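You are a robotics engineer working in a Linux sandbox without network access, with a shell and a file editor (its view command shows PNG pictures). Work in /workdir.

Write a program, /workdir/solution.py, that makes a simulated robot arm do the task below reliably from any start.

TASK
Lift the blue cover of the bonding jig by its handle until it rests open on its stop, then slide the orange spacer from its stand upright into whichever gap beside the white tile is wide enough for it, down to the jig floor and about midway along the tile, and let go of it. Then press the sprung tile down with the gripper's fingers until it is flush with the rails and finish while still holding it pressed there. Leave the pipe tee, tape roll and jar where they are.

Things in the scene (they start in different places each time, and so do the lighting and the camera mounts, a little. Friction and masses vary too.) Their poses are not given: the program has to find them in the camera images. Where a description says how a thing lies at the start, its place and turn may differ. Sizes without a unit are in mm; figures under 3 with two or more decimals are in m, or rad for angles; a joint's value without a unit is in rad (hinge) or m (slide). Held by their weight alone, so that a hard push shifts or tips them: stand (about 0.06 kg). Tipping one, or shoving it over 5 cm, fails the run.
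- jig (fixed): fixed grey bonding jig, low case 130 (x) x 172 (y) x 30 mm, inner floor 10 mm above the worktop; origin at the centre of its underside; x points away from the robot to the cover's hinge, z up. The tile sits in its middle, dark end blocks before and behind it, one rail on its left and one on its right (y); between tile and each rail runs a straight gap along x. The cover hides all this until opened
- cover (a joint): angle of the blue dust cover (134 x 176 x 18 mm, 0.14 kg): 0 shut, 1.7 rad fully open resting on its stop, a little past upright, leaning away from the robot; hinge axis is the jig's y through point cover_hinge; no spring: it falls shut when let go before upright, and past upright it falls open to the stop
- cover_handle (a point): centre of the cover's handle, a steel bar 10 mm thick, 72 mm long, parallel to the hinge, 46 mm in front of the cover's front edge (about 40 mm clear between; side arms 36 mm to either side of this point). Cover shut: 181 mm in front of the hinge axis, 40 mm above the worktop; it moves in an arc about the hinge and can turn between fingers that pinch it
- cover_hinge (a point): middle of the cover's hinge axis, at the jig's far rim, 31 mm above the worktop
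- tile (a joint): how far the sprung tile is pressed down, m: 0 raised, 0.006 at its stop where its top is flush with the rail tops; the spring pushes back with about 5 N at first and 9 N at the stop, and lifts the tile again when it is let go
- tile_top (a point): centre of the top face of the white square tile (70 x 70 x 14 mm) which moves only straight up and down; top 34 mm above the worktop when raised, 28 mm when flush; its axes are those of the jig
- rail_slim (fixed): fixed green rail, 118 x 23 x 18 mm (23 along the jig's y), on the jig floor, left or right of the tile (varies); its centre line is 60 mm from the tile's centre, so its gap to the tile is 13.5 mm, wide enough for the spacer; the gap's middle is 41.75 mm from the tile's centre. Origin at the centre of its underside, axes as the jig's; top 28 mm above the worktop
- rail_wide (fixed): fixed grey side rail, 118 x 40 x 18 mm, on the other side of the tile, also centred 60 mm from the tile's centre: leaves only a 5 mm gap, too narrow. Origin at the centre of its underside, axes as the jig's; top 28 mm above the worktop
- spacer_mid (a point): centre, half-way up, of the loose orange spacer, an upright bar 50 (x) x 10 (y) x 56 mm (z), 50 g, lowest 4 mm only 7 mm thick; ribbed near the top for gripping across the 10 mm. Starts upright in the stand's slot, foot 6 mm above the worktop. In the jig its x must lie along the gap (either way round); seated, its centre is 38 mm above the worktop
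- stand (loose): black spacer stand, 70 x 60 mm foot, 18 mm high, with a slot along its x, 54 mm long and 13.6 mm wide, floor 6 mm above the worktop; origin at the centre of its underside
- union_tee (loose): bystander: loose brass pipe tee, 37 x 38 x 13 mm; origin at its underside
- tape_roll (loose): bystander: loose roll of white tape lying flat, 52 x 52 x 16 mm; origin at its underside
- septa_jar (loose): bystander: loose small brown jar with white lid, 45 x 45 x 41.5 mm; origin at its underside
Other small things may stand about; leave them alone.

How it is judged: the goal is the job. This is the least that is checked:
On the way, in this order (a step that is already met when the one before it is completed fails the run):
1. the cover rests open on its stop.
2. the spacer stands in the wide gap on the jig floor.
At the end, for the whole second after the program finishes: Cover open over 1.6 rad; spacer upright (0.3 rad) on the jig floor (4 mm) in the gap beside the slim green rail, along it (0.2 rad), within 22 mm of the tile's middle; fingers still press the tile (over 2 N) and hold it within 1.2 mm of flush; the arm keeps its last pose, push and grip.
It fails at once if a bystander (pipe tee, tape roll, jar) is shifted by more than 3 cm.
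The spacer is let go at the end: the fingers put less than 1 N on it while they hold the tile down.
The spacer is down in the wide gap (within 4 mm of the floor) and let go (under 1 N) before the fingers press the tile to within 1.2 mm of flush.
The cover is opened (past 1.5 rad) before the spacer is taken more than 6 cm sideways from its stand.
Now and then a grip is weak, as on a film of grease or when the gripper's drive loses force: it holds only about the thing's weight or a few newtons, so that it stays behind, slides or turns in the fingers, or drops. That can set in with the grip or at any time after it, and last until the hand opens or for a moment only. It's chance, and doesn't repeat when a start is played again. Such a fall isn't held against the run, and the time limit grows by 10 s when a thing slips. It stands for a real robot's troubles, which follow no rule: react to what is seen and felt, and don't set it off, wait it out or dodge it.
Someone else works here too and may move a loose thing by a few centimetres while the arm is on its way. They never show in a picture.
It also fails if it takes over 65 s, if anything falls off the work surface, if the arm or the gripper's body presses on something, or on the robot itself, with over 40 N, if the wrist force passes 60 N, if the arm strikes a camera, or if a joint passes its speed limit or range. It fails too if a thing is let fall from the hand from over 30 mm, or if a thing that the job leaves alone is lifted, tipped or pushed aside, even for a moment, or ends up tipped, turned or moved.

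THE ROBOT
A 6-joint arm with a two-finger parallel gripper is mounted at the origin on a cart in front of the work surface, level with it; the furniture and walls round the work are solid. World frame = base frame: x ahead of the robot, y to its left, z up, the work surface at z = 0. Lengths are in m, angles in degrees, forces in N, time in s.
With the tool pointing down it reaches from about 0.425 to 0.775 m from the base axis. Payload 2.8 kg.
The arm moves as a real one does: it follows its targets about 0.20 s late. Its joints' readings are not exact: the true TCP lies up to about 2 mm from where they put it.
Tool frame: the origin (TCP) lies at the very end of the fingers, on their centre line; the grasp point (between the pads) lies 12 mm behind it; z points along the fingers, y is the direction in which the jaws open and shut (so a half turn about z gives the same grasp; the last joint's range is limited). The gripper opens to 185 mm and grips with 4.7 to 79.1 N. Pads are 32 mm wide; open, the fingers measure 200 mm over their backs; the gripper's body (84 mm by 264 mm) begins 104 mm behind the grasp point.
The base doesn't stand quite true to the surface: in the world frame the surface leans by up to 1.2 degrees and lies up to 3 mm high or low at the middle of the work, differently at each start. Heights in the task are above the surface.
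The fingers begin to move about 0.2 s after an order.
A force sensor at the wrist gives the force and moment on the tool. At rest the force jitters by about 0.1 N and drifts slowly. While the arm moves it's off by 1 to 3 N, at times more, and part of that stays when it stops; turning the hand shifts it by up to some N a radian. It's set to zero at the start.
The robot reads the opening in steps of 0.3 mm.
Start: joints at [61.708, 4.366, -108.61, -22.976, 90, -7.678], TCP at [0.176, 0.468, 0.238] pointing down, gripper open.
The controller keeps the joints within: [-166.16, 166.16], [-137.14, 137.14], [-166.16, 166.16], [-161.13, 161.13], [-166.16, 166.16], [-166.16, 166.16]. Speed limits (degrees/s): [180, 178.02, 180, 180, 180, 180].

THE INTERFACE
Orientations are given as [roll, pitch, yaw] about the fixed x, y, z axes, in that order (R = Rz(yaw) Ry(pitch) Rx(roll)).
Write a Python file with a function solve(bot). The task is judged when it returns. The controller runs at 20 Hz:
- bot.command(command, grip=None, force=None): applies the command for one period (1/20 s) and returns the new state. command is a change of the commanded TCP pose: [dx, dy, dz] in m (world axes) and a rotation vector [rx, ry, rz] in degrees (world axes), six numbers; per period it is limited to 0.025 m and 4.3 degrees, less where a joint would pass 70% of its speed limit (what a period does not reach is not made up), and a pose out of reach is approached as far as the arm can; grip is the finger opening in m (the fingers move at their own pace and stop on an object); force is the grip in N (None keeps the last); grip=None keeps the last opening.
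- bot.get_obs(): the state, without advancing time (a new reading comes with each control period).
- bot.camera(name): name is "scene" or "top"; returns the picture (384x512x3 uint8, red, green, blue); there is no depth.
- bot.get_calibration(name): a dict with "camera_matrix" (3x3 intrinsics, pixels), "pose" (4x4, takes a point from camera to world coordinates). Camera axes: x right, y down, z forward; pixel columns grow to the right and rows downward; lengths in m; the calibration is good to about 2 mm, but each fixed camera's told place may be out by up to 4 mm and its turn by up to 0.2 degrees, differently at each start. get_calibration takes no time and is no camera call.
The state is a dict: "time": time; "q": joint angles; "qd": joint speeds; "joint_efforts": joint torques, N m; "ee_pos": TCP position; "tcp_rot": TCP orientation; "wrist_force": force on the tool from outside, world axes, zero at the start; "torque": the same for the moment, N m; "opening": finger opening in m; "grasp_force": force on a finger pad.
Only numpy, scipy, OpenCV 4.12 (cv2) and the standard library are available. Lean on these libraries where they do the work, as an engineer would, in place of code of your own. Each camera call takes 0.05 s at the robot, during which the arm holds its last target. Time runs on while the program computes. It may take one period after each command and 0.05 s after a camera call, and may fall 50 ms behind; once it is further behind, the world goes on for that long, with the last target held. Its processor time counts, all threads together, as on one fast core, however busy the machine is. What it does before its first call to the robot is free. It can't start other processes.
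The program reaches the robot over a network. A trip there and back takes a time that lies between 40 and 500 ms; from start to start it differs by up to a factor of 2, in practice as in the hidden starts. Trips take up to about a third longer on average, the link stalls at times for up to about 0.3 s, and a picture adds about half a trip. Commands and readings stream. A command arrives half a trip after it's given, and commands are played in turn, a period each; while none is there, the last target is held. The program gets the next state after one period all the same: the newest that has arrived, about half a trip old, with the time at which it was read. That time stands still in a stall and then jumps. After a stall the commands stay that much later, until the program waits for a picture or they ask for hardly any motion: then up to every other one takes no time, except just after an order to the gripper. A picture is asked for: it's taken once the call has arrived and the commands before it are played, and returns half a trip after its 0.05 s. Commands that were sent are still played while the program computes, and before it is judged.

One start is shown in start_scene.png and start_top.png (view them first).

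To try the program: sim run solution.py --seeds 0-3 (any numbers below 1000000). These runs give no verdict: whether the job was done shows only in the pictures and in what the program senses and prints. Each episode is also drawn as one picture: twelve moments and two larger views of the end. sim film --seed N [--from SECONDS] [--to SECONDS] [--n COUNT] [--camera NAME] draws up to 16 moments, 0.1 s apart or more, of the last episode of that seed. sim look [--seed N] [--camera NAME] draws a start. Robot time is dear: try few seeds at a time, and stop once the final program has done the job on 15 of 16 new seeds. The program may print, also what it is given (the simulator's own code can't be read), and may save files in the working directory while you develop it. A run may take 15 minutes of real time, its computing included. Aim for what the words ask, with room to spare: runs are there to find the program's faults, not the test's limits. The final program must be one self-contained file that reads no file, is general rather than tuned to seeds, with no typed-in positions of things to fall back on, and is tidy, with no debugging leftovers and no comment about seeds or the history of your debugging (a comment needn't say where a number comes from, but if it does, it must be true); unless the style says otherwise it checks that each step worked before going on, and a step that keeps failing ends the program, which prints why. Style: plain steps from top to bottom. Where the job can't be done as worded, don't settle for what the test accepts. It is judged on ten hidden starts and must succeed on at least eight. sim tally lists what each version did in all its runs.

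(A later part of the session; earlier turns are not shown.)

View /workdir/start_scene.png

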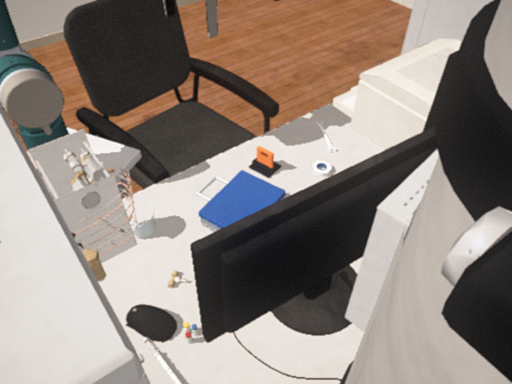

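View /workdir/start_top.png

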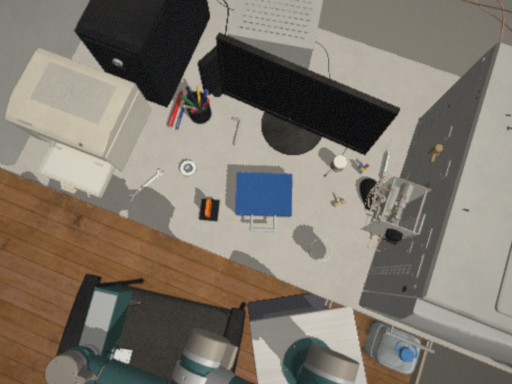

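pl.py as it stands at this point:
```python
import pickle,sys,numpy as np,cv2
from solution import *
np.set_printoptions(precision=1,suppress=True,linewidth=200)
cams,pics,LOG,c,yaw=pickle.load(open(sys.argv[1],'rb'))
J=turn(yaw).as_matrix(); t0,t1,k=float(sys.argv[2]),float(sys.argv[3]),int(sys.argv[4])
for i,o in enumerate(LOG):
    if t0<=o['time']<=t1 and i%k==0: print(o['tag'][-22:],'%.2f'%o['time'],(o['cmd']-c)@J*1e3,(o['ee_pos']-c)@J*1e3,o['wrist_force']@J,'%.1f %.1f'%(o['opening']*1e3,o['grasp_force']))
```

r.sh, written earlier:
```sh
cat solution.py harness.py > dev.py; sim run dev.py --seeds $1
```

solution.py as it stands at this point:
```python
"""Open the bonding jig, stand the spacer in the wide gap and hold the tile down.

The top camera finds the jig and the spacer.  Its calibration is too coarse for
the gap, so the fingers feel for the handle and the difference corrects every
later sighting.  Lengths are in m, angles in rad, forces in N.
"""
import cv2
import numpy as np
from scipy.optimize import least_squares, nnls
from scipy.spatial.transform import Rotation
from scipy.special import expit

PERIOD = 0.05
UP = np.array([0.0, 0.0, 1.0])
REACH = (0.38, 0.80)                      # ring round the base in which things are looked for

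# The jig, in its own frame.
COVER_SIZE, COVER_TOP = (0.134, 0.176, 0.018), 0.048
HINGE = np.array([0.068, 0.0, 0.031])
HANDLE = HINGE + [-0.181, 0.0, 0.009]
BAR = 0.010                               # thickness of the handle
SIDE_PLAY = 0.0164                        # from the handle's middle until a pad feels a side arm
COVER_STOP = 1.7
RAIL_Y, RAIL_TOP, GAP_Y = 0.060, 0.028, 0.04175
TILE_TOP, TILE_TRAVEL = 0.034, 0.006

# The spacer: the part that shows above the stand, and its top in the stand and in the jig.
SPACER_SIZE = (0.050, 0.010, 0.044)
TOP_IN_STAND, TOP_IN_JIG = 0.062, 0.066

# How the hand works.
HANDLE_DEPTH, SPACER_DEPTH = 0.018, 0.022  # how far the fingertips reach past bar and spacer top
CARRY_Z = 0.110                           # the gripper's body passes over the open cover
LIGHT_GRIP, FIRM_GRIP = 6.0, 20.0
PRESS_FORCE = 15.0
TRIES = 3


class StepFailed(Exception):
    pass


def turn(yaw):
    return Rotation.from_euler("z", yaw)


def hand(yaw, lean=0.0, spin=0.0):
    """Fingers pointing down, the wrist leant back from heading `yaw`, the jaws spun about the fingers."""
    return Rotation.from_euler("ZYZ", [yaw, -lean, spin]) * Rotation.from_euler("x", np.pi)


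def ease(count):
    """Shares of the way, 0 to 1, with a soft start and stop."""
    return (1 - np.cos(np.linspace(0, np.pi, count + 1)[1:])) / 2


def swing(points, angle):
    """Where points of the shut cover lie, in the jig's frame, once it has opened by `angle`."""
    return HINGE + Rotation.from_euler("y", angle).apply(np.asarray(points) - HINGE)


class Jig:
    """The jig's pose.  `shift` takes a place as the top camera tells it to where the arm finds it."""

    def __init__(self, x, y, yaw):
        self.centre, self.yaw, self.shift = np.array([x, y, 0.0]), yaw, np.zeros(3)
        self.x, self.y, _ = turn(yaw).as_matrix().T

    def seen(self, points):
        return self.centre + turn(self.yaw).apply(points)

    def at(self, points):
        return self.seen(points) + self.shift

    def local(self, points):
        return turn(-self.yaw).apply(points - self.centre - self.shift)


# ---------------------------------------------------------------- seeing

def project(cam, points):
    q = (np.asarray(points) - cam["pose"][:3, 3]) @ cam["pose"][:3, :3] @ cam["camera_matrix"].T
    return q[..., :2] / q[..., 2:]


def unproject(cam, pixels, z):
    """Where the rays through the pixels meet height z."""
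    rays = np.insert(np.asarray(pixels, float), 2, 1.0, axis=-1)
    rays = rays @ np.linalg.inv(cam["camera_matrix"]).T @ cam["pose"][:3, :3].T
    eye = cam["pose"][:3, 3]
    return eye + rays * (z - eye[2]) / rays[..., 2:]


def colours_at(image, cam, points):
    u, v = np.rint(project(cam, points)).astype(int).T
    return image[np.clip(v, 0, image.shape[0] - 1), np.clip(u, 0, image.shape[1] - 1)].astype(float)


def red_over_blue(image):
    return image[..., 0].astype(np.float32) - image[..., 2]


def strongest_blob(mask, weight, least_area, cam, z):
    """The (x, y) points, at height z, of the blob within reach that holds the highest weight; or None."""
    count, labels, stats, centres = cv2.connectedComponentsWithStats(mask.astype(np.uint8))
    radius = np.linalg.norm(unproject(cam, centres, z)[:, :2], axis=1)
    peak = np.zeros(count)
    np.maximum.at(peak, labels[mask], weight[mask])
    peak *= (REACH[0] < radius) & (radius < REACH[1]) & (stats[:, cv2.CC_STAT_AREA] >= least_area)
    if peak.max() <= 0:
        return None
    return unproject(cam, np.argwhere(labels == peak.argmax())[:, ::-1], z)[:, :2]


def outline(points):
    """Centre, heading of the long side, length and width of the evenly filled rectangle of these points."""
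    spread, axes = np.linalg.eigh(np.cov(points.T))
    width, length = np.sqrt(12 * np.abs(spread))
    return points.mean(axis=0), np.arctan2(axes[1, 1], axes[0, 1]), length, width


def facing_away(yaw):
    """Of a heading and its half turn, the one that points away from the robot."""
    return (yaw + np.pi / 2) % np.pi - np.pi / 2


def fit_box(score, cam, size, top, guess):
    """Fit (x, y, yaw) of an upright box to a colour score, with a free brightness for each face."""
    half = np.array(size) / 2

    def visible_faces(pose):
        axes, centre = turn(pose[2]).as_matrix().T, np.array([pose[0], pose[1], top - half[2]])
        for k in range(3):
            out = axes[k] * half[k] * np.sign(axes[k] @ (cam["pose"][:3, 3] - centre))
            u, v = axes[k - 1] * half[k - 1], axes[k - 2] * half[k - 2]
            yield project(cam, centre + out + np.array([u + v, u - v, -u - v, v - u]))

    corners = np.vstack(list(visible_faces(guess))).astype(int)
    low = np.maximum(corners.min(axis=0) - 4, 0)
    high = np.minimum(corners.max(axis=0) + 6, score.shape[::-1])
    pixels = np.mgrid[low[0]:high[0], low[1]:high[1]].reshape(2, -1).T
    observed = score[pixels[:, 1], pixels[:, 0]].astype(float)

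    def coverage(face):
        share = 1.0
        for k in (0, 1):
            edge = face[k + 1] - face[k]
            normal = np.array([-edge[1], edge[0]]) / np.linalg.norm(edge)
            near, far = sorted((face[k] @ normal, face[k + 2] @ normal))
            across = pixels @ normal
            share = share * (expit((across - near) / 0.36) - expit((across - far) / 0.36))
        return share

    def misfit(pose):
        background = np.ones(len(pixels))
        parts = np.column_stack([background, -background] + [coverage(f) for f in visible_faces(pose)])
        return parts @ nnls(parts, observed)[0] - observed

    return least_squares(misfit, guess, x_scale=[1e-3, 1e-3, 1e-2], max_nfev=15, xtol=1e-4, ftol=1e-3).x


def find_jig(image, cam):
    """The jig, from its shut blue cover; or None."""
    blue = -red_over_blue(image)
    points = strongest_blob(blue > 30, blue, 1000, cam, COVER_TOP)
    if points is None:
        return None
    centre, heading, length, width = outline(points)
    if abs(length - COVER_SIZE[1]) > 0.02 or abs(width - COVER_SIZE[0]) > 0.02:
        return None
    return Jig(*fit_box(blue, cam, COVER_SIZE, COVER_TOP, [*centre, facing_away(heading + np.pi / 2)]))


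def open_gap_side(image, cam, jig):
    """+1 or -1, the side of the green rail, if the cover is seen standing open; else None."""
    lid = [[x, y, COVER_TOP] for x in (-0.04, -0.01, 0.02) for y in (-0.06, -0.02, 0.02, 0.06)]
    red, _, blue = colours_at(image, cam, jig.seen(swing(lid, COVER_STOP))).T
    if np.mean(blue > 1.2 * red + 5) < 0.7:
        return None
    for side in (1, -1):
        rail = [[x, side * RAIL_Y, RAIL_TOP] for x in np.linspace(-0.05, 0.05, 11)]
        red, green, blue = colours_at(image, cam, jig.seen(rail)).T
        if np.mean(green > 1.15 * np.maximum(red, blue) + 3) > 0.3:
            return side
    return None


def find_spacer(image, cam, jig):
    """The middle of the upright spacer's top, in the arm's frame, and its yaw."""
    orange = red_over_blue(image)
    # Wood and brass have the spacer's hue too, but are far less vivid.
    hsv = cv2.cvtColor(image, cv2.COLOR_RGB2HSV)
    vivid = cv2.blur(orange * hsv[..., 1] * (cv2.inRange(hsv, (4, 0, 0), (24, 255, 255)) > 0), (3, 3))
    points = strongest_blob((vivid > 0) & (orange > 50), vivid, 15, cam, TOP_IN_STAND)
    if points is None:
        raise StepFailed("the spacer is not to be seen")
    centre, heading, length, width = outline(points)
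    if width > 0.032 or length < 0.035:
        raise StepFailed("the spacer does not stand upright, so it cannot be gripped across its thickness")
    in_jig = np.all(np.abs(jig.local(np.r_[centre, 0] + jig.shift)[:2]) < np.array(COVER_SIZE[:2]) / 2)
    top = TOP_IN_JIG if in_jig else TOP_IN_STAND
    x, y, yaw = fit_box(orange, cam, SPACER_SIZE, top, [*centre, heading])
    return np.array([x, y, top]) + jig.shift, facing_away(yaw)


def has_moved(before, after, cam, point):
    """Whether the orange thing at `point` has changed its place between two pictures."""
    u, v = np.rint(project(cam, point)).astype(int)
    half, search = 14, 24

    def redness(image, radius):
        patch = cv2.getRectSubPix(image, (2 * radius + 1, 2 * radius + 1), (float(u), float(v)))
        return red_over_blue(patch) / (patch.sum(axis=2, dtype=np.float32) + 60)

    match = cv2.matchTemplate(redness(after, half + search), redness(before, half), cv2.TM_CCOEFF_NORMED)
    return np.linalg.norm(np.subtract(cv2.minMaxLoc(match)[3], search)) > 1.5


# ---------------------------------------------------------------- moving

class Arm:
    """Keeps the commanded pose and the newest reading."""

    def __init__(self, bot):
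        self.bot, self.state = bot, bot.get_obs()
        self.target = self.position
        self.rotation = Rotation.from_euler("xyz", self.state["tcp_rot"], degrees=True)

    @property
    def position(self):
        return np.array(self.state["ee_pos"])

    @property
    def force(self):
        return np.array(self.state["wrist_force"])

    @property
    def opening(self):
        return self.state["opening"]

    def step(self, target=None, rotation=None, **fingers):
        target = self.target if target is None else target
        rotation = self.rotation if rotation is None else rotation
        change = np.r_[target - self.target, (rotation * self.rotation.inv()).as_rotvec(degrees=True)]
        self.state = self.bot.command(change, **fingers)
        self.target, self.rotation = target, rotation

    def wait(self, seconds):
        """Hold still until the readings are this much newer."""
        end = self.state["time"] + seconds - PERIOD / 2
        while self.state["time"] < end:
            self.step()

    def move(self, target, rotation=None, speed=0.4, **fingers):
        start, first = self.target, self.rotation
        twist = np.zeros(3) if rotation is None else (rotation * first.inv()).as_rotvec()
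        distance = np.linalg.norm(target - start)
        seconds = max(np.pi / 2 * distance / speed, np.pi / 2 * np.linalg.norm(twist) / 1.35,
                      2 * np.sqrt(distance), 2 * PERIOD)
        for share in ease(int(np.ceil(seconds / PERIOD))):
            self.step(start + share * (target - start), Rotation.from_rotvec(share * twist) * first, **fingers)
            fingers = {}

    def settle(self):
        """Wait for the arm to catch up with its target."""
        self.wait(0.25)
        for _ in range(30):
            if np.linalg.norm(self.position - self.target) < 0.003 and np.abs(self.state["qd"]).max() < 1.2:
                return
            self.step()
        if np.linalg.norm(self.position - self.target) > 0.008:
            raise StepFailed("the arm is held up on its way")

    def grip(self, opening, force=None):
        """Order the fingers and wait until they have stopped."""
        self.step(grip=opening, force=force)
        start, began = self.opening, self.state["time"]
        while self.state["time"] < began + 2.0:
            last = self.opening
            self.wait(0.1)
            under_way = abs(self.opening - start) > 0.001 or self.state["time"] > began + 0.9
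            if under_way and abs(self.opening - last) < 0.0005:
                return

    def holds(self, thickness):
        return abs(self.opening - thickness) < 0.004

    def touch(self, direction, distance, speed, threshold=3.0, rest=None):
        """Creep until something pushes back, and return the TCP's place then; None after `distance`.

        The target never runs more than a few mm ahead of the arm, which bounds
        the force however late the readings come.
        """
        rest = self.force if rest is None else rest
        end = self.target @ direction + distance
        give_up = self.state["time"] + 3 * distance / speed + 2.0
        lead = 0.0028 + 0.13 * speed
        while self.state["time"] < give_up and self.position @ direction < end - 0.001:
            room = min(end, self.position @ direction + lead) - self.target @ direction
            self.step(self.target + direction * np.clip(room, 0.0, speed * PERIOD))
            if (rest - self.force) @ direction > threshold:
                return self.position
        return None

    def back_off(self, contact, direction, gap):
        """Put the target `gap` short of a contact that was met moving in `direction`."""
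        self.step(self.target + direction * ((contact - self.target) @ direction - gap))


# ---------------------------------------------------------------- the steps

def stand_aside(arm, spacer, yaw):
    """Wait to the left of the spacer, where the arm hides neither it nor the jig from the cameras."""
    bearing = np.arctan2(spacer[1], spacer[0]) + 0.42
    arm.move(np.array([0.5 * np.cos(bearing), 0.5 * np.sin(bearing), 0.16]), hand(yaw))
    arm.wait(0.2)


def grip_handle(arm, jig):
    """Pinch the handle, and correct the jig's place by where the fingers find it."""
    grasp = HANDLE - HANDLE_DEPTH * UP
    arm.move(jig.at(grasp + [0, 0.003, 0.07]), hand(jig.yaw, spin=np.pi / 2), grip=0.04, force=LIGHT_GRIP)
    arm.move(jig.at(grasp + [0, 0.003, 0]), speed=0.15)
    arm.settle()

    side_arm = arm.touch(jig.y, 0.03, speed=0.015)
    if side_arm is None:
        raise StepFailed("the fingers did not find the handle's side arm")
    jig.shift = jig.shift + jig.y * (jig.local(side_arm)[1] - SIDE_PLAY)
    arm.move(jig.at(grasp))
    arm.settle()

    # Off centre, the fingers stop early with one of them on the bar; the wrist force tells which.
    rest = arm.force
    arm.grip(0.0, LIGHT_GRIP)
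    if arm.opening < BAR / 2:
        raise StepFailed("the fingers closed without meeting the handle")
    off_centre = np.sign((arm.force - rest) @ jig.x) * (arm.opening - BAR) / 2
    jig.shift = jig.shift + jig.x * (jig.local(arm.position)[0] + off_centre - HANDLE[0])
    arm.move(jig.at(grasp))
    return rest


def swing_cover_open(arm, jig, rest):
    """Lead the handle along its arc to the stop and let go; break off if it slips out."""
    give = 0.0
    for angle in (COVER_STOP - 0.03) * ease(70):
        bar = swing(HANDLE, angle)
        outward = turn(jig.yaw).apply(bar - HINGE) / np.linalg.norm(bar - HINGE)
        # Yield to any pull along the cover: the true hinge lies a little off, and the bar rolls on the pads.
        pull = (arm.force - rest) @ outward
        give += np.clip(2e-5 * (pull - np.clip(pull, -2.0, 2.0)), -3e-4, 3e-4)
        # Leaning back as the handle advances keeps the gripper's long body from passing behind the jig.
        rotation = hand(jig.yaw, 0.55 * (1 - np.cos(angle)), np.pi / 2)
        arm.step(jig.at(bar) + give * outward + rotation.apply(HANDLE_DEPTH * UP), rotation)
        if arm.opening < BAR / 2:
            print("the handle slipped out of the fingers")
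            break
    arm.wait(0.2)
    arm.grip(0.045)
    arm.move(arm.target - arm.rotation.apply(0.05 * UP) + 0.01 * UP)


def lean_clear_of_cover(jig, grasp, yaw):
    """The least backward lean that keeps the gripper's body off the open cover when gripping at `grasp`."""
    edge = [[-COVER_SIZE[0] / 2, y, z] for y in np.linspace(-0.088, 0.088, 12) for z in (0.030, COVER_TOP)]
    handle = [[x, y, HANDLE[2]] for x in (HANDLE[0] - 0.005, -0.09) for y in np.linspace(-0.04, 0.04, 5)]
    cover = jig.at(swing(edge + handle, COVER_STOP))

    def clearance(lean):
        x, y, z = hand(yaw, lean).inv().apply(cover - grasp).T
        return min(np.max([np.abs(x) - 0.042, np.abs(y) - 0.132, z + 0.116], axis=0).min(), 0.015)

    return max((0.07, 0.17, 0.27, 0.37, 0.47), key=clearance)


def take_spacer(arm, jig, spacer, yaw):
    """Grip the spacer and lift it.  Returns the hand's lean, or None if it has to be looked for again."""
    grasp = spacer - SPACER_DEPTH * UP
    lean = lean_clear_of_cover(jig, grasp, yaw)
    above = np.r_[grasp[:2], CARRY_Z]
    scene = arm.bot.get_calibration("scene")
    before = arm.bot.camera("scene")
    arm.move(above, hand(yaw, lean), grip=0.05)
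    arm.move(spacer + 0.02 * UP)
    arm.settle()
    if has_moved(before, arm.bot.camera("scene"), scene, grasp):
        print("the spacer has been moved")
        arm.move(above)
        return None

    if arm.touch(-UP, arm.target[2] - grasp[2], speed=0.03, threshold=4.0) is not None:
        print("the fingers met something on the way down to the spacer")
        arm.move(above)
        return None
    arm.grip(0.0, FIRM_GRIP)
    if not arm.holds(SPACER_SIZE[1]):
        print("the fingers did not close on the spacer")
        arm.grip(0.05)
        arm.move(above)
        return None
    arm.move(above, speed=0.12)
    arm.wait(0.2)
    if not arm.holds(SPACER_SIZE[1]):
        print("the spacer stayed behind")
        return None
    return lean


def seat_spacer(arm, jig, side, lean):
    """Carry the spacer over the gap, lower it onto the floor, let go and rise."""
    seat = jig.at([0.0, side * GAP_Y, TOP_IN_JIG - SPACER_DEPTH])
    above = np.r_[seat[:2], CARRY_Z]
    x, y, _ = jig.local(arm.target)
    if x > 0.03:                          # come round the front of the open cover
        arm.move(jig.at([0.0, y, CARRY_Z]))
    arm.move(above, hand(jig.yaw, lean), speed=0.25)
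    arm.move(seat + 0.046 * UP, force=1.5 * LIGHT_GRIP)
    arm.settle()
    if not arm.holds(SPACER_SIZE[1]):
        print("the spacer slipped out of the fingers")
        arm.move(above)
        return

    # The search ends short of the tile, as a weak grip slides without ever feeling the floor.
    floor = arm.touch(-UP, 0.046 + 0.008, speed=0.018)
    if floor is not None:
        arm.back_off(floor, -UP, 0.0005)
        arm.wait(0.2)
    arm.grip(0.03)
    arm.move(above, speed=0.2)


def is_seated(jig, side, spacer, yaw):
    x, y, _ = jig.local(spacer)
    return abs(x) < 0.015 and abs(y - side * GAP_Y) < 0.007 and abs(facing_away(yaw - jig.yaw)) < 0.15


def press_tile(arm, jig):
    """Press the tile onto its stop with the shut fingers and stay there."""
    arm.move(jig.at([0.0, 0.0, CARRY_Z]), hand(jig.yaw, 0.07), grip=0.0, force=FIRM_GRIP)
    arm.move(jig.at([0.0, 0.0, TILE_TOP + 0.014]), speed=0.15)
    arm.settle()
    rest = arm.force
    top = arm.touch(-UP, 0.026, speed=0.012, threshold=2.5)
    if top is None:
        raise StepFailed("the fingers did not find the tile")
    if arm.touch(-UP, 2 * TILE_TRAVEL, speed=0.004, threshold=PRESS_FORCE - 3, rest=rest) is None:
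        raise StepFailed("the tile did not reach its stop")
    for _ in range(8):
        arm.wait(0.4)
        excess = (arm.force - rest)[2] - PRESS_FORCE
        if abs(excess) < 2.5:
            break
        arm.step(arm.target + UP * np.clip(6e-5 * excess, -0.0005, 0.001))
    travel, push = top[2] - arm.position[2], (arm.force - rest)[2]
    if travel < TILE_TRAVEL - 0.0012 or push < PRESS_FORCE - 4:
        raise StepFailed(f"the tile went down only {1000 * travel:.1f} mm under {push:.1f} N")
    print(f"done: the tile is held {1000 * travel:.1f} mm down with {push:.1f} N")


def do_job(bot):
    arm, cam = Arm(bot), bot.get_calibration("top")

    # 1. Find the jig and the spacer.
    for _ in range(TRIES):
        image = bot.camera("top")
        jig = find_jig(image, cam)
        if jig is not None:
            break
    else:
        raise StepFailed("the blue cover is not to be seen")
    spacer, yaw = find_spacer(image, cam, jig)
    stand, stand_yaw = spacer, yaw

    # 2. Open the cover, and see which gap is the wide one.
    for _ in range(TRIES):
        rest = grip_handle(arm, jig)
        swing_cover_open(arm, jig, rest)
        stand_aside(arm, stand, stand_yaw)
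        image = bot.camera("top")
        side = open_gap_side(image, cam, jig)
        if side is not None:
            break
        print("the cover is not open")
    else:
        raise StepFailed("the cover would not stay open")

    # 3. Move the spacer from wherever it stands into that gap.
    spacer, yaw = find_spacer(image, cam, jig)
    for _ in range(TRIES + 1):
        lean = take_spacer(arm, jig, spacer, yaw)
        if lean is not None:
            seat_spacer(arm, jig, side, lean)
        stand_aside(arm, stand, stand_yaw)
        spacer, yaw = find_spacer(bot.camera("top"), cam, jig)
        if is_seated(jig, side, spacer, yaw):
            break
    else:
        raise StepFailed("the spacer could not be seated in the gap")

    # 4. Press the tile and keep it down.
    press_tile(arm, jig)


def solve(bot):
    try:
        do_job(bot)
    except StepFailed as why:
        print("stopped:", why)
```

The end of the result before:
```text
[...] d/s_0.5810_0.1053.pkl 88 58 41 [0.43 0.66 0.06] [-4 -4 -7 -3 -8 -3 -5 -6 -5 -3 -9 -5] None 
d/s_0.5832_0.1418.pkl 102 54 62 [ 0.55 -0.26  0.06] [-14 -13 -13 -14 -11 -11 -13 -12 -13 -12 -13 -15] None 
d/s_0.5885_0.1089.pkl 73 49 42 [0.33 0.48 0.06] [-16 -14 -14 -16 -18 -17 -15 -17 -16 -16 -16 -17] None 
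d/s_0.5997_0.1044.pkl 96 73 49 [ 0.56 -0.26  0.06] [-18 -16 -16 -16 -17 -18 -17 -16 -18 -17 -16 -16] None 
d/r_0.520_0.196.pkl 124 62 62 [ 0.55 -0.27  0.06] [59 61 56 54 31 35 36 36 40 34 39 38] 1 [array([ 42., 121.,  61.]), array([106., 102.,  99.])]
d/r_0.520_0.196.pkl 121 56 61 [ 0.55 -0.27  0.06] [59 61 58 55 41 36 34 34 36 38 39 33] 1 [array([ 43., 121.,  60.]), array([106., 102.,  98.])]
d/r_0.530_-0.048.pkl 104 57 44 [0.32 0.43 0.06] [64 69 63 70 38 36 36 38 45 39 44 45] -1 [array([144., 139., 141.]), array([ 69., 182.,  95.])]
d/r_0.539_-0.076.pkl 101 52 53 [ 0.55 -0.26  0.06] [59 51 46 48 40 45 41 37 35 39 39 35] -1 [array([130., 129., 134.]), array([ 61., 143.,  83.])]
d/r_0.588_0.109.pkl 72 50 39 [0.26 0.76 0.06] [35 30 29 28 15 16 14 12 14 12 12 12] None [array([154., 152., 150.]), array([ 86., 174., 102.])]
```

```bash
cd /workdir; python - <<'E'
import re
s=open('solution.py').read()
a=s.index('def strongest_blob'); b=s.index('def outline')
s=s[:a]+'''def blobs(score, floor, cam, z):
    """The (x, y) points, at height z, of the blobs within reach that peak above `floor`, strongest first."""
    score = cv2.blur(score, (3, 3))
    for _ in range(20):
        _, peak, _, (u, v) = cv2.minMaxLoc(score)
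        if peak < floor:
            return
        labels = cv2.connectedComponents((score > 0.5 * peak).astype(np.uint8))[1]
        blob = labels == labels[v, u]
        score[cv2.dilate(blob.astype(np.uint8), np.ones((7, 7), np.uint8)) > 0] = 0
        points = unproject(cam, np.argwhere(blob)[:, ::-1], z)[:, :2]
        if len(points) >= 15 and REACH[0] < np.linalg.norm(points.mean(axis=0)) < REACH[1]:
            yield points


'''+s[b:]
a=s.index('    points = strongest_blob(blue'); b=s.index('def open_gap_side')
s=s[:a]+'''    for points in blobs(blue, 40, cam, COVER_TOP):
        centre, heading, length, width = outline(points)
        if abs(length - COVER_SIZE[1]) < 0.02 and abs(width - COVER_SIZE[0]) < 0.02:
            return Jig(*fit_box(blue, cam, COVER_SIZE, COVER_TOP, [*centre, facing_away(heading + np.pi / 2)]))
    return None


'''+s[b:]
s=s.replace("if np.mean(blue > 1.2 * red + 5) < 0.7:","if np.median(blue / (red + 1)) < 1.08:")
s=s.replace("for x in (-0.04, -0.01, 0.02) for y","for x in (-0.05, -0.03, -0.01) for y")
a=s.index('    vivid = cv2.blur('); b=s.index('    in_jig =')
s=s[:a]+'''    vivid = orange * hsv[..., 1] / 255 * (cv2.inRange(hsv, (4, 0, 0), (24, 255, 255)) > 0)
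    for points in blobs(vivid, 35, cam, TOP_IN_STAND):
        centre, heading, length, width = outline(points)
        if 0.040 < length < 0.075:
            break
    else:
        raise StepFailed("the spacer is not to be seen")
    if width > 0.032:
        raise StepFailed("the spacer lies on its side, where it cannot be gripped across its thickness")
'''+s[b:]
a=s.index('    if arm.touch(-UP, 2 * TILE_TRAVEL'); b=s.index('    travel, push =')
s=s[:a]+'''    if arm.touch(-UP, 2 * TILE_TRAVEL, speed=0.002, threshold=PRESS_FORCE, rest=rest) is None:
        raise StepFailed("the tile did not reach its stop")
    arm.wait(0.6)
'''+s[b:]
s=s.replace("push < PRESS_FORCE - 4","push < PRESS_FORCE - 1").replace("PRESS_FORCE = 15.0","PRESS_FORCE = 12.0                        # more than the spring gives, so the tile is on its stop")
open('solution.py','w').write(s)
E
cat > t.py <<'E'
from solution import *
import glob,pickle,time
def items():
    for f in sorted(glob.glob('d/s_*')):
        D=pickle.load(open(f,'rb')); c,(im,)=D['top']; yield f,c,im,find_jig(im,c)
    for f in sorted(glob.glob('d/r_*')):
        cams,pics,*_=pickle.load(open(f,'rb')); c=cams['top']; j=find_jig(pics[0][2],c)
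        for t,n,im in pics[1:]:
            if n=='top': yield f,c,im,j
for f,c,im,j in items():
    t=time.time(); s=find_spacer(im,c,j); t=time.time()-t
    hsv = cv2.cvtColor(im, cv2.COLOR_RGB2HSV);vivid = red_over_blue(im) * hsv[..., 1] / 255 * (cv2.inRange(hsv, (4, 0, 0), (24, 255, 255)) > 0)
    print(f,j.centre.round(3),round(j.yaw,3),s[0].round(3),round(s[1],3),open_gap_side(im,c,j),round(t,3),[np.round(outline(p)[2:],3).tolist() for p in blobs(vivid,35,c,.062)])
E
python t.py; sh r.sh 26,15,22,14
```

```text
d/s_0.5197_0.1957.pkl [0.52  0.196 0.   ] -0.148 [0.5   0.348 0.062] -0.056 None 0.019 [[0.049, 0.012], [0.788, 0.484]]
d/s_0.5270_0.1253.pkl [0.527 0.125 0.   ] -0.026 [0.502 0.286 0.062] -0.737 None 0.016 [[0.049, 0.011], [0.785, 0.54]]
d/s_0.5279_0.0368.pkl [0.528 0.037 0.   ] -0.167 [0.57  0.286 0.062] -0.278 None 0.015 [[0.045, 0.012], [0.811, 0.523]]
d/s_0.5303_-0.0480.pkl [ 0.53  -0.048  0.   ] 0.096 [0.554 0.18  0.062] 0.082 None 0.015 [[0.048, 0.012], [0.788, 0.536], [0.05, 0.016]]
d/s_0.5311_0.1371.pkl [0.531 0.137 0.   ] -0.156 [0.534 0.316 0.062] -0.128 None 0.015 [[0.047, 0.012], [0.791, 0.501]]
d/s_0.5349_0.0814.pkl [0.535 0.081 0.   ] -0.05 [0.555 0.251 0.062] 0.236 None 0.015 [[0.047, 0.012], [0.803, 0.513]]
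d/s_0.5352_0.0310.pkl [0.535 0.031 0.   ] 0.155 [0.564 0.291 0.062] -0.391 None 0.015 [[0.049, 0.014], [0.801, 0.499]]
d/s_0.5362_-0.0267.pkl [ 0.536 -0.027  0.   ] 0.041 [0.502 0.213 0.062] 0.449 None 0.018 [[0.054, 0.011], [0.76, 0.506]]
d/s_0.5363_0.0252.pkl [0.536 0.025 0.   ] -0.028 [0.564 0.235 0.062] -0.185 None 0.014 [[0.046, 0.011], [0.779, 0.501]]
d/s_0.5373_0.1640.pkl [0.537 0.164 0.   ] -0.08 [0.524 0.347 0.062] 0.013 None 0.015 [[0.049, 0.012], [0.788, 0.55]]
d/s_0.5384_-0.0208.pkl [ 0.538 -0.021  0.   ] -0.07 [0.535 0.217 0.062] 0.437 None 0.016 [[0.049, 0.011], [0.783, 0.511], [0.048, 0.009]]
d/s_0.5389_-0.0763.pkl [ 0.539 -0.076  0.   ] 0.124 [0.573 0.23  0.062] 0.155 None 0.017 [[0.046, 0.011], [0.804, 0.493]]
d/s_0.5437_0.0162.pkl [0.544 0.016 0.   ] -0.117 [0.554 0.312 0.062] -0.078 None 0.013 [[0.048, 0.013], [0.798, 0.511]]
d/s_0.5437_0.0774.pkl [0.544 0.077 0.   ] -0.038 [0.513 0.239 0.062] 0.193 None 0.014 [[0.046, 0.011], [0.802, 0.553]]
d/s_0.5465_0.1711.pkl [0.546 0.171 0.   ] -0.181 [0.543 0.334 0.062] 0.425 None 0.02 [[0.048, 0.012], [0.8, 0.48]]
d/s_0.5511_0.0603.pkl [0.551 0.06  0.   ] -0.158 [0.532 0.309 0.062] 0.584 None 0.019 [[0.049, 0.012], [0.836, 0.525]]
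d/s_0.5536_-0.0541.pkl [ 0.554 -0.054  0.   ] 0.193 [0.472 0.237 0.062] -0.589 None 0.014 [[0.049, 0.015], [0.802, 0.483]]
d/s_0.5540_0.0452.pkl [0.554 0.045 0.   ] -0.131 [0.514 0.255 0.062] -0.48 None 0.016 [[0.048, 0.013], [0.783, 0.515], [0.05, 0.012]]
d/s_0.5726_0.0728.pkl [0.573 0.073 0.   ] -0.032 [0.514 0.371 0.062] 0.131 None 0.021 [[0.048, 0.012], [0.785, 0.519]]
d/s_0.5785_0.0877.pkl [0.578 0.088 0.   ] -0.178 [0.571 0.249 0.062] -0.372 None 0.021 [[0.047, 0.014], [0.794, 0.475]]
d/s_0.5810_0.1053.pkl [0.581 0.105 0.   ] 0.03 [0.488 0.272 0.062] -0.231 None 0.016 [[0.048, 0.012], [0.797, 0.546]]
d/s_0.5832_0.1418.pkl [0.583 0.142 0.   ] -0.095 [0.443 0.259 0.062] 0.789 None 0.015 [[0.048, 0.01], [0.769, 0.465], [0.048, 0.01]]
d/s_0.5885_0.1089.pkl [0.588 0.109 0.   ] -0.176 [0.654 0.252 0.062] -0.071 None 0.013 [[0.044, 0.011], [0.821, 0.472]]
d/s_0.5997_0.1044.pkl [0.6   0.104 0.   ] 0.152 [0.475 0.285 0.062] -0.291 None 0.021 [[0.049, 0.015], [0.833, 0.516]]
d/r_0.520_0.196.pkl [0.52  0.196 0.   ] -0.148 [0.5   0.348 0.062] -0.059 1 0.013 [[0.05, 0.012], [0.786, 0.49], [0.219, 0.033], [0.052, 0.018]]
d/r_0.520_0.196.pkl [0.52  0.196 0.   ] -0.148 [0.526 0.238 0.066] -0.157 1 0.014 [[0.048, 0.012], [0.786, 0.489], [0.224, 0.034], [0.052, 0.018]]
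d/r_0.530_-0.048.pkl [ 0.53  -0.048  0.   ] 0.096 [0.554 0.18  0.062] 0.082 -1 0.018 [[0.047, 0.012], [0.064, 0.036], [0.346, 0.034]]
d/r_0.539_-0.076.pkl [ 0.539 -0.076  0.   ] 0.124 [0.573 0.23  0.062] 0.157 -1 0.016 [[0.046, 0.011], [0.329, 0.036]]
d/r_0.588_0.109.pkl [0.588 0.109 0.   ] -0.176 [0.654 0.252 0.062] -0.07 -1 0.019 [[0.045, 0.012], [0.341, 0.037]]
seed 26: ran (40.6 s)
  peaks (forces smoothed over 0.04 s; joint_speed as a share of its limit): {'wrist_N': 24.69, 'joint_speed': 0.63}
  printed:
    jig [ 0.539 -0.076  0.   ] 0.124
    spacer(mm, jig frame, cam) [ 71.5 299.5  62. ] 0.031
    spacer(mm, jig frame, cam) [ 71.4 299.4  62. ] 0.033
    spacer(mm, jig frame, cam) [  1.4 -40.9  66. ] -0.005
    done: the tile is held 6.1 mm down with 19.8 N
    shift [ 6.2 -4.1  0. ] grip_ha@0.2:13N swing_c@6.5:22N stand_a@11.4:3N take_sp@14.1:3N seat_sp@20.8:17N stand_a@29.4:2N press_t@31.9:25N
seed 15: ran (37.36 s)
  peaks (forces smoothed over 0.04 s; joint_speed as a share of its limit): {'wrist_N': 23.88, 'joint_speed': 0.56}
  printed:
    jig [0.588 0.109 0.   ] -0.176
    spacer(mm, jig frame, cam) [ 39.3 152.4  62. ] 0.105
    spacer(mm, jig frame, cam) [ 39.2 152.4  62. ] 0.105
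    spacer(mm, jig frame, cam) [ -0.4 -41.9  66. ] -0.005
    done: the tile is held 5.9 mm down with 18.9 N
    shift [ 4.1 -3.8  0. ] grip_ha@0.2:14N swing_c@5.8:17N stand_a@10.8:2N take_sp@13.2:4N seat_sp@19.7:18N stand_a@27.4:4N press_t@29.2:24N
seed 22: ran (37.76 s)
  peaks (forces smoothed over 0.04 s; joint_speed as a share of its limit): {'wrist_N': 23.5, 'joint_speed': 0.64}
  printed:
    jig [ 0.53  -0.048  0.   ] 0.096
    spacer(mm, jig frame, cam) [ 45.1 225.2  62. ] -0.013
    spacer(mm, jig frame, cam) [ 45.1 225.2  62. ] -0.014
    spacer(mm, jig frame, cam) [ -0.8 -41.2  66. ] -0.01
    done: the tile is held 6.1 mm down with 19.3 N
    shift [3.  0.3 0. ] grip_ha@0.2:13N swing_c@6.5:19N stand_a@11.4:3N take_sp@13.8:4N seat_sp@20.1:17N stand_a@27.4:3N press_t@29.6:24N
seed 14: ran (40.31 s)
  peaks (forces smoothed over 0.04 s; joint_speed as a share of its limit): {'wrist_N': 23.2, 'joint_speed': 0.63}
  printed:
    jig [ 0.554 -0.054  0.   ] 0.193
    spacer(mm, jig frame, cam) [-23.9 301.3  62. ] -0.782
    spacer(mm, jig frame, cam) [-23.9 301.3  62. ] -0.78
    spacer(mm, jig frame, cam) [  1.3 -41.3  66. ] -0.009
    done: the tile is held 6.1 mm down with 18.8 N
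    shift [ 2.4 -6.   0. ] grip_ha@0.2:14N swing_c@6.2:19N stand_a@11.2:2N take_sp@14.6:3N seat_sp@21.1:18N stand_a@29.0:2N press_t@31.6:23N
seed 14 drawn, picture: /workdir/pics/film_35_14.png
seed 15 drawn, picture: /workdir/pics/film_35_15.png
seed 22 drawn, picture: /workdir/pics/film_35_22.png
seed 26 drawn, picture: /workdir/pics/film_35_26.png
4 run
```

View /workdir/pics/film_35_26.png

```bash
cd /workdir; python pl.py d/r_0.539_-0.076.pkl 14 31 3; cat > tr.py <<'E'
import pickle,sys,numpy as np
for f in sys.argv[1:]:
    cams,pics,L,c,yaw=pickle.load(open(f,'rb'))
    C=np.array([o['cmd'] for o in L]);P=np.array([o['ee_pos'] for o in L])
    e=[np.linalg.norm(C[max(0,i-14):i+1]-P[i],axis=1).min() for i in range(len(L))]
    # distance to the recent commanded path
    d=[]
    for i in range(2,len(L)):
        A=C[max(0,i-16):i];B=C[max(0,i-16)+1:i+1];v=B-A;t=np.clip(((P[i]-A)*v).sum(1)/((v*v).sum(1)+1e-12),0,1);d.append(np.linalg.norm(A+t[:,None]*v-P[i],axis=1).min())
    k=np.argmax(d);Q=np.array([o['q'] for o in L]);E=np.array([o['joint_efforts'] for o in L])
    print(f,'max off path %.1f mm at %.1f %s'%(d[k]*1e3,L[k]['time'],L[k]['tag']),Q.min(0).round(),Q.max(0).round(),np.abs(E).max(0).round())
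E
python tr.py d/r_*
```

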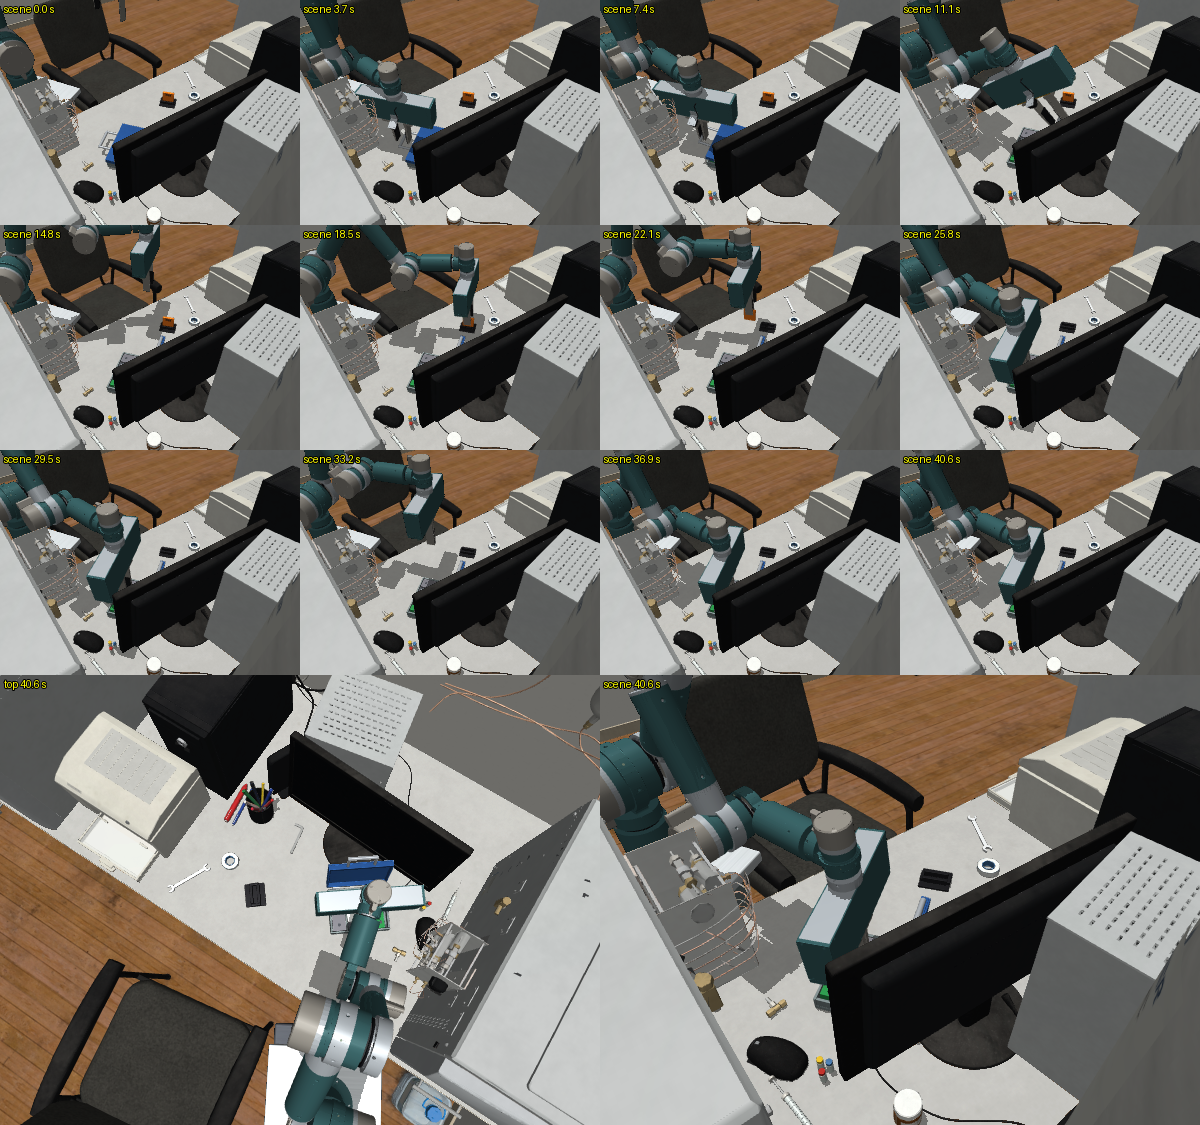

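```text
take_spacer/move 14.10 [-136.9  457.3  159. ] [-141.   460.6  160.7] [-0.2 -0.3 -0.1] 44.9 0.0
take_spacer/move 14.25 [-115.3  440.9  153.9] [-140.9  460.8  160.5] [-0.1 -0.1 -0. ] 44.9 0.0
take_spacer/move 14.40 [-79.1 413.5 145.4] [-134.6  455.9  158. ] [-1.1  0.7  0.5] 49.3 0.0
take_spacer/move 14.55 [-34.9 380.  135. ] [-111.1  439.5  153. ] [-1.7  0.3 -0.1] 49.9 0.0
take_spacer/move 14.70 [  9.3 346.5 124.6] [-75.3 413.  144.6] [-1.7  1.2  0.9] 49.9 0.0
take_spacer/move 14.85 [ 45.5 319.1 116.1] [-32.7 381.1 134.4] [-0.6 -1.4 -0.4] 49.9 0.0
take_spacer/move 15.00 [ 67.1 302.7 111. ] [  9.2 349.1 124.2] [ 0.7 -1.  -0.1] 49.9 0.0
take_spacer/move 15.15 [ 71.4 299.4 108.6] [ 42.9 322.6 115.7] [ 0.3 -0.7  0.8] 49.9 0.0
take_spacer/move 15.30 [ 71.4 299.4  92.9] [ 62.8 306.8 111. ] [ 0.7 -1.5 -0.3] 49.9 0.0
take_spacer/move 15.45 [ 71.4 299.4  82. ] [ 70.3 302.1 106.8] [ 0.1 -0.5  0.7] 49.9 0.0
ake_spacer/settle/wait 15.60 [ 71.4 299.4  82. ] [ 73.8 301.5  95.3] [-0.1 -0.6  0.1] 49.9 0.0
take_spacer/settle 15.75 [ 71.4 299.4  82. ] [ 71.6 300.7  84.7] [-0.1 -0.5 -0.7] 49.9 0.0
take_spacer/settle 15.90 [ 71.4 299.4  82. ] [ 72.1 300.4  83.8] [-0.1 -0.1 -0.1] 49.9 0.0
take_spacer/touch 16.25 [ 71.4 299.4  79. ] [ 71.9 299.9  83. ] [-0.  -0.4  0. ] 49.9 0.0
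take_spacer/touch 16.40 [ 71.4 299.4  76.2] [ 72.  299.9  82.6] [ 0.2 -0.3  0.3] 49.9 0.0
take_spacer/touch 16.55 [ 71.4 299.4  74. ] [ 71.8 299.9  79.3] [-0.4 -0.1 -0.1] 49.9 0.0
take_spacer/touch 16.70 [ 71.4 299.4  70.6] [ 71.6 299.8  76.7] [-0.4 -0.1  0.2] 49.9 0.0
take_spacer/touch 16.85 [ 71.4 299.4  68.6] [ 71.8 299.9  74.3] [-0.2 -0.2 -0.1] 49.9 0.0
take_spacer/touch 17.00 [ 71.4 299.4  65.5] [ 71.6 299.8  71.3] [-0.1 -0.5  0.1] 49.9 0.0
take_spacer/touch 17.15 [ 71.4 299.4  63.2] [ 71.8 299.8  69. ] [ 0.1 -0.3  0.2] 49.9 0.0
take_spacer/touch 17.30 [ 71.4 299.4  60.4] [ 71.7 299.8  66.2] [ 0.  -0.5 -0.4] 49.9 0.0
take_spacer/touch 17.45 [ 71.4 299.4  57.8] [ 71.7 299.9  63.7] [-0.1 -0.3  0. ] 49.9 0.0
take_spacer/touch 17.60 [ 71.4 299.4  55.2] [ 71.8 299.8  61. ] [-0.1 -0.3 -0.1] 49.9 0.0
take_spacer/touch 17.75 [ 71.4 299.4  52.5] [ 71.7 299.8  58.4] [-0.4 -0.6 -0.1] 49.9 0.0
take_spacer/touch 17.90 [ 71.4 299.4  50. ] [ 71.7 299.8  55.7] [-0.2 -0.4 -0.2] 49.9 0.0
take_spacer/touch 18.05 [ 71.4 299.4  47.3] [ 71.7 299.8  53.1] [-0.  -0.2 -0.1] 49.9 0.0
take_spacer/touch 18.20 [ 71.4 299.4  44.6] [ 71.7 299.8  50.5] [-0.1 -0.1 -0.2] 49.9 0.0
take_spacer/touch 18.35 [ 71.4 299.4  42. ] [ 71.7 299.9  47.9] [ 0.  -0.2 -0.1] 49.9 0.0
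take_spacer/touch 18.50 [ 71.4 299.4  40. ] [ 71.7 299.8  45.2] [-0.2 -0.2 -0.2] 49.9 0.0
take_spacer/touch 18.65 [ 71.4 299.4  40. ] [ 71.7 299.8  42.6] [-0.2 -0.3 -0.1] 49.9 0.0
take_spacer/touch 18.80 [ 71.4 299.4  40. ] [ 71.6 299.8  41. ] [ 0.  -0.2  0.1] 49.9 0.0
take_spacer/grip/wait 18.95 [ 71.4 299.4  40. ] [ 71.8 299.9  40.9] [-0.1 -0.3  0.2] 49.9 0.0
take_spacer/grip/wait 19.10 [ 71.4 299.4  40. ] [ 71.8 299.9  40.9] [ 0.1 -0.2  0.1] 49.9 0.0
take_spacer/grip/wait 19.25 [ 71.4 299.4  40. ] [ 71.8 299.9  40.9] [-0.1 -0.2  0. ] 38.4 0.0
take_spacer/grip/wait 19.40 [ 71.4 299.4  40. ] [ 71.8 299.8  40.8] [-0.1 -0.1  0.1] 11.2 0.0
take_spacer/grip/wait 19.55 [ 71.4 299.4  40. ] [ 71.8 299.8  40.8] [-0.1 -0.1  0.2] 10.0 20.0
take_spacer/move 19.70 [ 71.4 299.4  41.9] [ 71.8 299.8  40.8] [-0.1 -0.2  0.2] 10.0 20.0
take_spacer/move 19.85 [ 71.4 299.4  51.3] [ 71.8 299.8  40.8] [-0.1 -0.2  0.2] 10.0 20.0
take_spacer/move 20.00 [ 71.4 299.4  66.4] [ 70.6 299.6  41.4] [ 0.1 -0.1 -1.4] 10.0 20.0
take_spacer/move 20.15 [ 71.4 299.4  83.6] [ 68.4 299.3  50.3] [-0.4  0.2 -1.3] 10.0 20.0
take_spacer/move 20.30 [ 71.4 299.4  98.7] [ 70.4 299.6  67.7] [ 0.6 -0.7 -0.6] 10.0 20.0
take_spacer/move 20.45 [ 71.4 299.4 108.1] [ 71.1 299.7  84.7] [ 0.1 -0.2 -0.5] 10.0 20.0
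take_spacer/wait 20.60 [ 71.4 299.4 110. ] [ 71.4 299.8  99. ] [-0.1 -0.2 -0.6] 10.0 20.0
take_spacer/wait 20.75 [ 71.4 299.4 110. ] [ 71.9 299.9 107.8] [ 0.1 -0.2 -0.3] 10.0 20.0
seat_spacer/move 20.90 [ 59.1 299.4 110. ] [ 71.6 299.8 109.7] [-0.  -0.3 -0.7] 10.0 20.0
seat_spacer/move 21.05 [ 30.6 299.4 110. ] [ 70.9 299.7 111.5] [ 1.5  0.  -0.2] 10.0 20.0
seat_spacer/move 21.20 [  5.7 299.4 110. ] [ 56.2 297.7 111.6] [ 0.8 -0.5 -0.9] 10.0 20.0
seat_spacer/move 21.35 [ -0. 299. 110.] [ 31.  297.  111.5] [-0.2  0.3 -0.6] 10.0 20.0
seat_spacer/move 21.50 [  0.  292.2 110. ] [ 10.6 297.1 111.6] [-1.3 -0.4 -1.3] 10.0 20.0
seat_spacer/move 21.65 [ -0.  277.6 110. ] [  3.6 296.5 111.6] [-0.  -0.5 -0.5] 10.0 20.0
seat_spacer/move 21.80 [  0.  255.9 110. ] [  1.  291.2 110.9] [-0.   0.7 -0.3] 10.0 20.0
seat_spacer/move 21.95 [  0.  228.1 110. ] [  0.6 275.1 110.7] [-0.2  0.1 -0.4] 10.0 20.0
seat_spacer/move 22.10 [  0.  195.6 110. ] [  0.6 252.7 110.8] [-0.2  0.3 -0.9] 10.0 20.0
seat_spacer/move 22.25 [ -0.  159.8 110. ] [  0.7 224.6 110.8] [-0.9  0.6 -0.4] 10.0 20.0
seat_spacer/move 22.40 [  0.  122.6 110. ] [  0.7 192.2 110.8] [ 0.3 -0.  -0.3] 10.0 20.0
seat_spacer/move 22.55 [  0.   85.7 110. ] [  0.7 156.8 110.8] [-0.4  0.  -0.9] 10.0 20.0
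seat_spacer/move 22.70 [ -0.   50.8 110. ] [  0.2 120.1 110.8] [-0.6 -0.3 -1.2] 10.0 20.0
seat_spacer/move 22.85 [  0.   19.7 110. ] [ -0.7  84.  112. ] [-1.5 -0.2 -0.8] 10.0 20.0
seat_spacer/move 23.00 [  0.   -6.2 110. ] [ -0.5  49.7 112.5] [ 0.7 -0.7  0.1] 10.0 20.0
seat_spacer/move 23.15 [  0.  -25.6 110. ] [ -0.7  19.2 112.5] [-0.  -0.1 -0.9] 10.0 20.0
seat_spacer/move 23.30 [  0.  -37.7 110. ] [ -0.8  -6.  112.2] [ 0.3 -0.3 -1. ] 10.0 20.0
seat_spacer/move 23.45 [  0.  -41.8 110. ] [ -0.1 -24.7 111.6] [ 0.2 -0.4 -0.7] 10.0 20.0
seat_spacer/move 23.60 [  0.  -41.8 100. ] [  0.1 -35.9 111. ] [ 0.2 -0.7 -0.7] 10.0 9.0
seat_spacer/move 23.75 [  0.  -41.8  90. ] [ -0.2 -39.6 108.4] [-0.7 -0.2 -1.4] 10.0 9.0
eat_spacer/settle/wait 23.90 [  0.  -41.8  90. ] [  2.6 -41.9 101.1] [ 0.3 -0.4 -0.6] 10.0 9.0
seat_spacer/settle 24.05 [  0.  -41.8  90. ] [  0.3 -41.   92. ] [-0.2 -0.2 -1.1] 10.0 9.0
seat_spacer/settle 24.20 [  0.  -41.8  90. ] [  0.6 -41.3  91.3] [ 0.  -0.4 -0.4] 10.0 9.0
seat_spacer/touch 24.35 [  0.  -41.8  88.2] [  0.6 -41.4  91.3] [-0.1 -0.2 -0.3] 10.0 9.0
seat_spacer/touch 24.50 [  0.  -41.8  85.9] [  0.5 -41.5  90.9] [-0.  -0.3 -0.3] 10.0 9.0
seat_spacer/touch 24.65 [  0.  -41.8  84.5] [  0.4 -41.4  88.8] [-0.2 -0.4 -0.5] 10.0 9.0
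seat_spacer/touch 24.80 [  0.  -41.8  82. ] [  0.2 -41.3  86.7] [-0.3 -0.3 -0.7] 10.0 9.0
seat_spacer/touch 24.95 [  0.  -41.8  80.5] [  0.4 -41.4  85. ] [-0.1 -0.3 -0.4] 10.0 9.0
seat_spacer/touch 25.10 [  0.  -41.8  78.3] [  0.2 -41.3  82.8] [-0.1 -0.2 -0.5] 10.0 9.0
seat_spacer/touch 25.25 [  0.  -41.8  76.5] [  0.3 -41.4  81.1] [-0.1  0.1 -0.4] 10.0 9.0
seat_spacer/touch 25.40 [  0.  -41.8  74.5] [  0.3 -41.3  79. ] [-0.1 -0.2 -0.6] 10.0 9.0
seat_spacer/touch 25.55 [  0.  -41.8  72.5] [  0.3 -41.3  77.1] [ 0.  -0.4 -0.5] 10.0 9.0
seat_spacer/touch 25.70 [  0.  -41.8  70.7] [  0.3 -41.4  75.1] [ 0.1 -0.3 -0.7] 10.0 9.0
seat_spacer/touch 25.85 [  0.  -41.8  68.7] [  0.3 -41.3  73.2] [ 0.1 -0.1 -0.5] 10.0 9.0
seat_spacer/touch 26.00 [  0.  -41.8  66.8] [  0.3 -41.4  71.3] [-0.2 -0.2 -0.6] 10.0 9.0
seat_spacer/touch 26.15 [  0.  -41.8  64.8] [  0.3 -41.3  69.3] [ 0.1 -0.2 -0.5] 10.0 9.0
seat_spacer/touch 26.30 [  0.  -41.8  62.9] [  0.3 -41.4  67.4] [-0.1 -0.5 -0.5] 10.0 9.0
seat_spacer/touch 26.45 [  0.  -41.8  60.9] [  0.3 -41.4  65.5] [-0.1 -0.3 -0.4] 10.0 9.0
seat_spacer/touch 26.60 [  0.  -41.8  59. ] [  0.3 -41.4  63.5] [-0.  -0.2 -0.4] 10.0 9.0
seat_spacer/touch 26.75 [  0.  -41.8  57.1] [  0.3 -41.3  61.6] [-0.3 -0.  -0.6] 10.0 9.0
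seat_spacer/touch 26.90 [  0.  -41.8  55.1] [  0.3 -41.4  59.6] [ 0.1 -0.2 -0.5] 10.0 9.0
seat_spacer/touch 27.05 [  0.  -41.8  53.2] [  0.3 -41.4  57.7] [-0.2 -0.2 -0.7] 10.0 9.0
seat_spacer/touch 27.20 [  0.  -41.8  51.3] [  0.3 -41.4  55.8] [ 0.  -0.4 -0.3] 10.0 9.0
seat_spacer/touch 27.35 [  0.  -41.8  49.3] [  0.3 -41.3  53.8] [ 0.1 -0.2 -0.3] 10.0 9.0
seat_spacer/touch 27.50 [  0.  -41.8  47.4] [  0.3 -41.3  51.9] [ 0.  -0.1 -0.6] 10.0 9.0
seat_spacer/touch 27.65 [  0.  -41.8  45.5] [  0.3 -41.3  50. ] [-0.   0.  -0.4] 10.0 9.0
seat_spacer/touch 27.80 [  0.  -41.8  43.6] [  0.3 -41.4  48. ] [ 0.1 -0.  -0.6] 10.0 9.0
seat_spacer/back_off 27.95 [  0.  -41.8  47.8] [  1.2 -41.8  47.3] [-2.7  1.1 10.5] 10.0 9.0
seat_spacer/wait 28.10 [  0.  -41.8  47.8] [  2.2 -42.3  47.1] [-4.2  1.2 16.5] 10.0 9.0
seat_spacer/grip/wait 28.25 [  0.  -41.8  47.8] [  1.8 -42.   47.2] [ 1.6 -0.9  6. ] 10.0 9.0
seat_spacer/grip/wait 28.40 [  0.  -41.8  47.8] [  0.9 -41.6  47.2] [ 1.  -0.4  4.8] 10.0 9.0
seat_spacer/grip/wait 28.55 [  0.  -41.8  47.8] [ -0.2 -41.   46.9] [-0.1 -0.1 -0.1] 21.5 0.0
seat_spacer/grip/wait 28.70 [  0.  -41.8  47.8] [ -0.1 -41.1  47.6] [-0.1 -0.1  0.1] 29.6 0.0
seat_spacer/move 28.85 [  0.  -41.8  49.3] [ -0.  -41.1  48.1] [ 0.  -0.2  0. ] 30.0 0.0
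seat_spacer/move 29.00 [  0.  -41.8  69.3] [ -0.1 -41.   48.2] [ 0.2 -0.3 -0.1] 30.0 0.0
seat_spacer/move 29.15 [  0.  -41.8  97.2] [ -2.5 -39.8  51.8] [-0.  -0.3 -1.8] 30.0 0.0
seat_spacer/move 29.30 [  0.  -41.8 110. ] [ -2.3 -39.9  71.5] [-0.3 -0.5 -0.6] 30.0 0.0
stand_aside/move 29.45 [ -1.8 -35.5 110.6] [ -0.6 -40.8  96.2] [-0.3 -1.   0.8] 30.0 0.0
stand_aside/move 29.60 [ -7.  -16.9 112.5] [ -0.8 -40.7 107.8] [ 0.1 -0.6  0.5] 30.0 0.0
stand_aside/move 29.75 [-15.4  13.1 115.5] [ -0.9 -34.4 112.7] [ 0.8 -1.3  0.6] 30.0 0.0
stand_aside/move 29.90 [-26.6  52.8 119.4] [ -8.3 -12.7 113. ] [ 0.6 -1.3 -0.4] 30.0 0.0
stand_aside/move 30.05 [-40.  100.4 124.2] [-17.1  19.  115.7] [-0.1 -0.5  0.4] 30.0 0.0
stand_aside/move 30.20 [-54.9 153.5 129.4] [-27.8  59.  119.9] [ 0.2 -0.3 -0.5] 30.0 0.0
stand_aside/move 30.35 [-70.6 209.4 135. ] [-39.3 106.2 126.1] [ 0.1 -0.5 -0.2] 30.0 0.0
stand_aside/move 30.50 [-86.3 265.3 140.6] [-53.9 159.  131.4] [ 0.2 -0.8 -0.1] 30.0 0.0
stand_aside/move 30.65 [-101.3  318.4  145.8] [-69.3 214.3 136.9] [-0.2 -0.2 -0.2] 30.0 0.0
stand_aside/move 30.80 [-114.7  366.   150.6] [-87.9 268.9 139.8] [ 0.5  0.2 -0.3] 30.0 0.0
stand_aside/move 30.95 [-125.8  405.8  154.5] [-103.4  320.4  144.3] [-1.   0.7  0.1] 30.0 0.0
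d/r_0.520_0.196.pkl max off path 6.1 mm at 28.1 press_tile/move [  15.    2. -137.  -96.   71.  -69.] [  62.   40. -105.  -23.   90.   54.] [11. 63. 25. 10.  3.  1.]
d/r_0.530_-0.048.pkl max off path 6.0 mm at 1.6 grip_handle/move [ -18.  -11. -146. -101.   81. -113.] [  62.   40. -109.  -23.  102.   30.] [12. 61. 26. 10.  3.  1.]
d/r_0.539_-0.076.pkl max off path 6.0 mm at 1.8 grip_handle/move [ -21.  -12. -145.  -97.   81. -118.] [  62.   41. -104.  -23.  104.   29.] [11. 63. 26. 10.  2.  1.]
d/r_0.554_-0.054.pkl max off path 6.1 mm at 1.7 grip_handle/move [ -19.  -10. -143.  -96.   76. -120.] [  62.   37. -109.  -23.  105.   77.] [11. 63. 26. 10.  3.  1.]
d/r_0.588_0.109.pkl max off path 6.0 mm at 1.2 grip_handle/move [   1.    1. -131.  -94.   74.  -78.] [ 62.  51. -97. -23.  90.  42.] [11. 64. 26. 10.  2.  1.]
```

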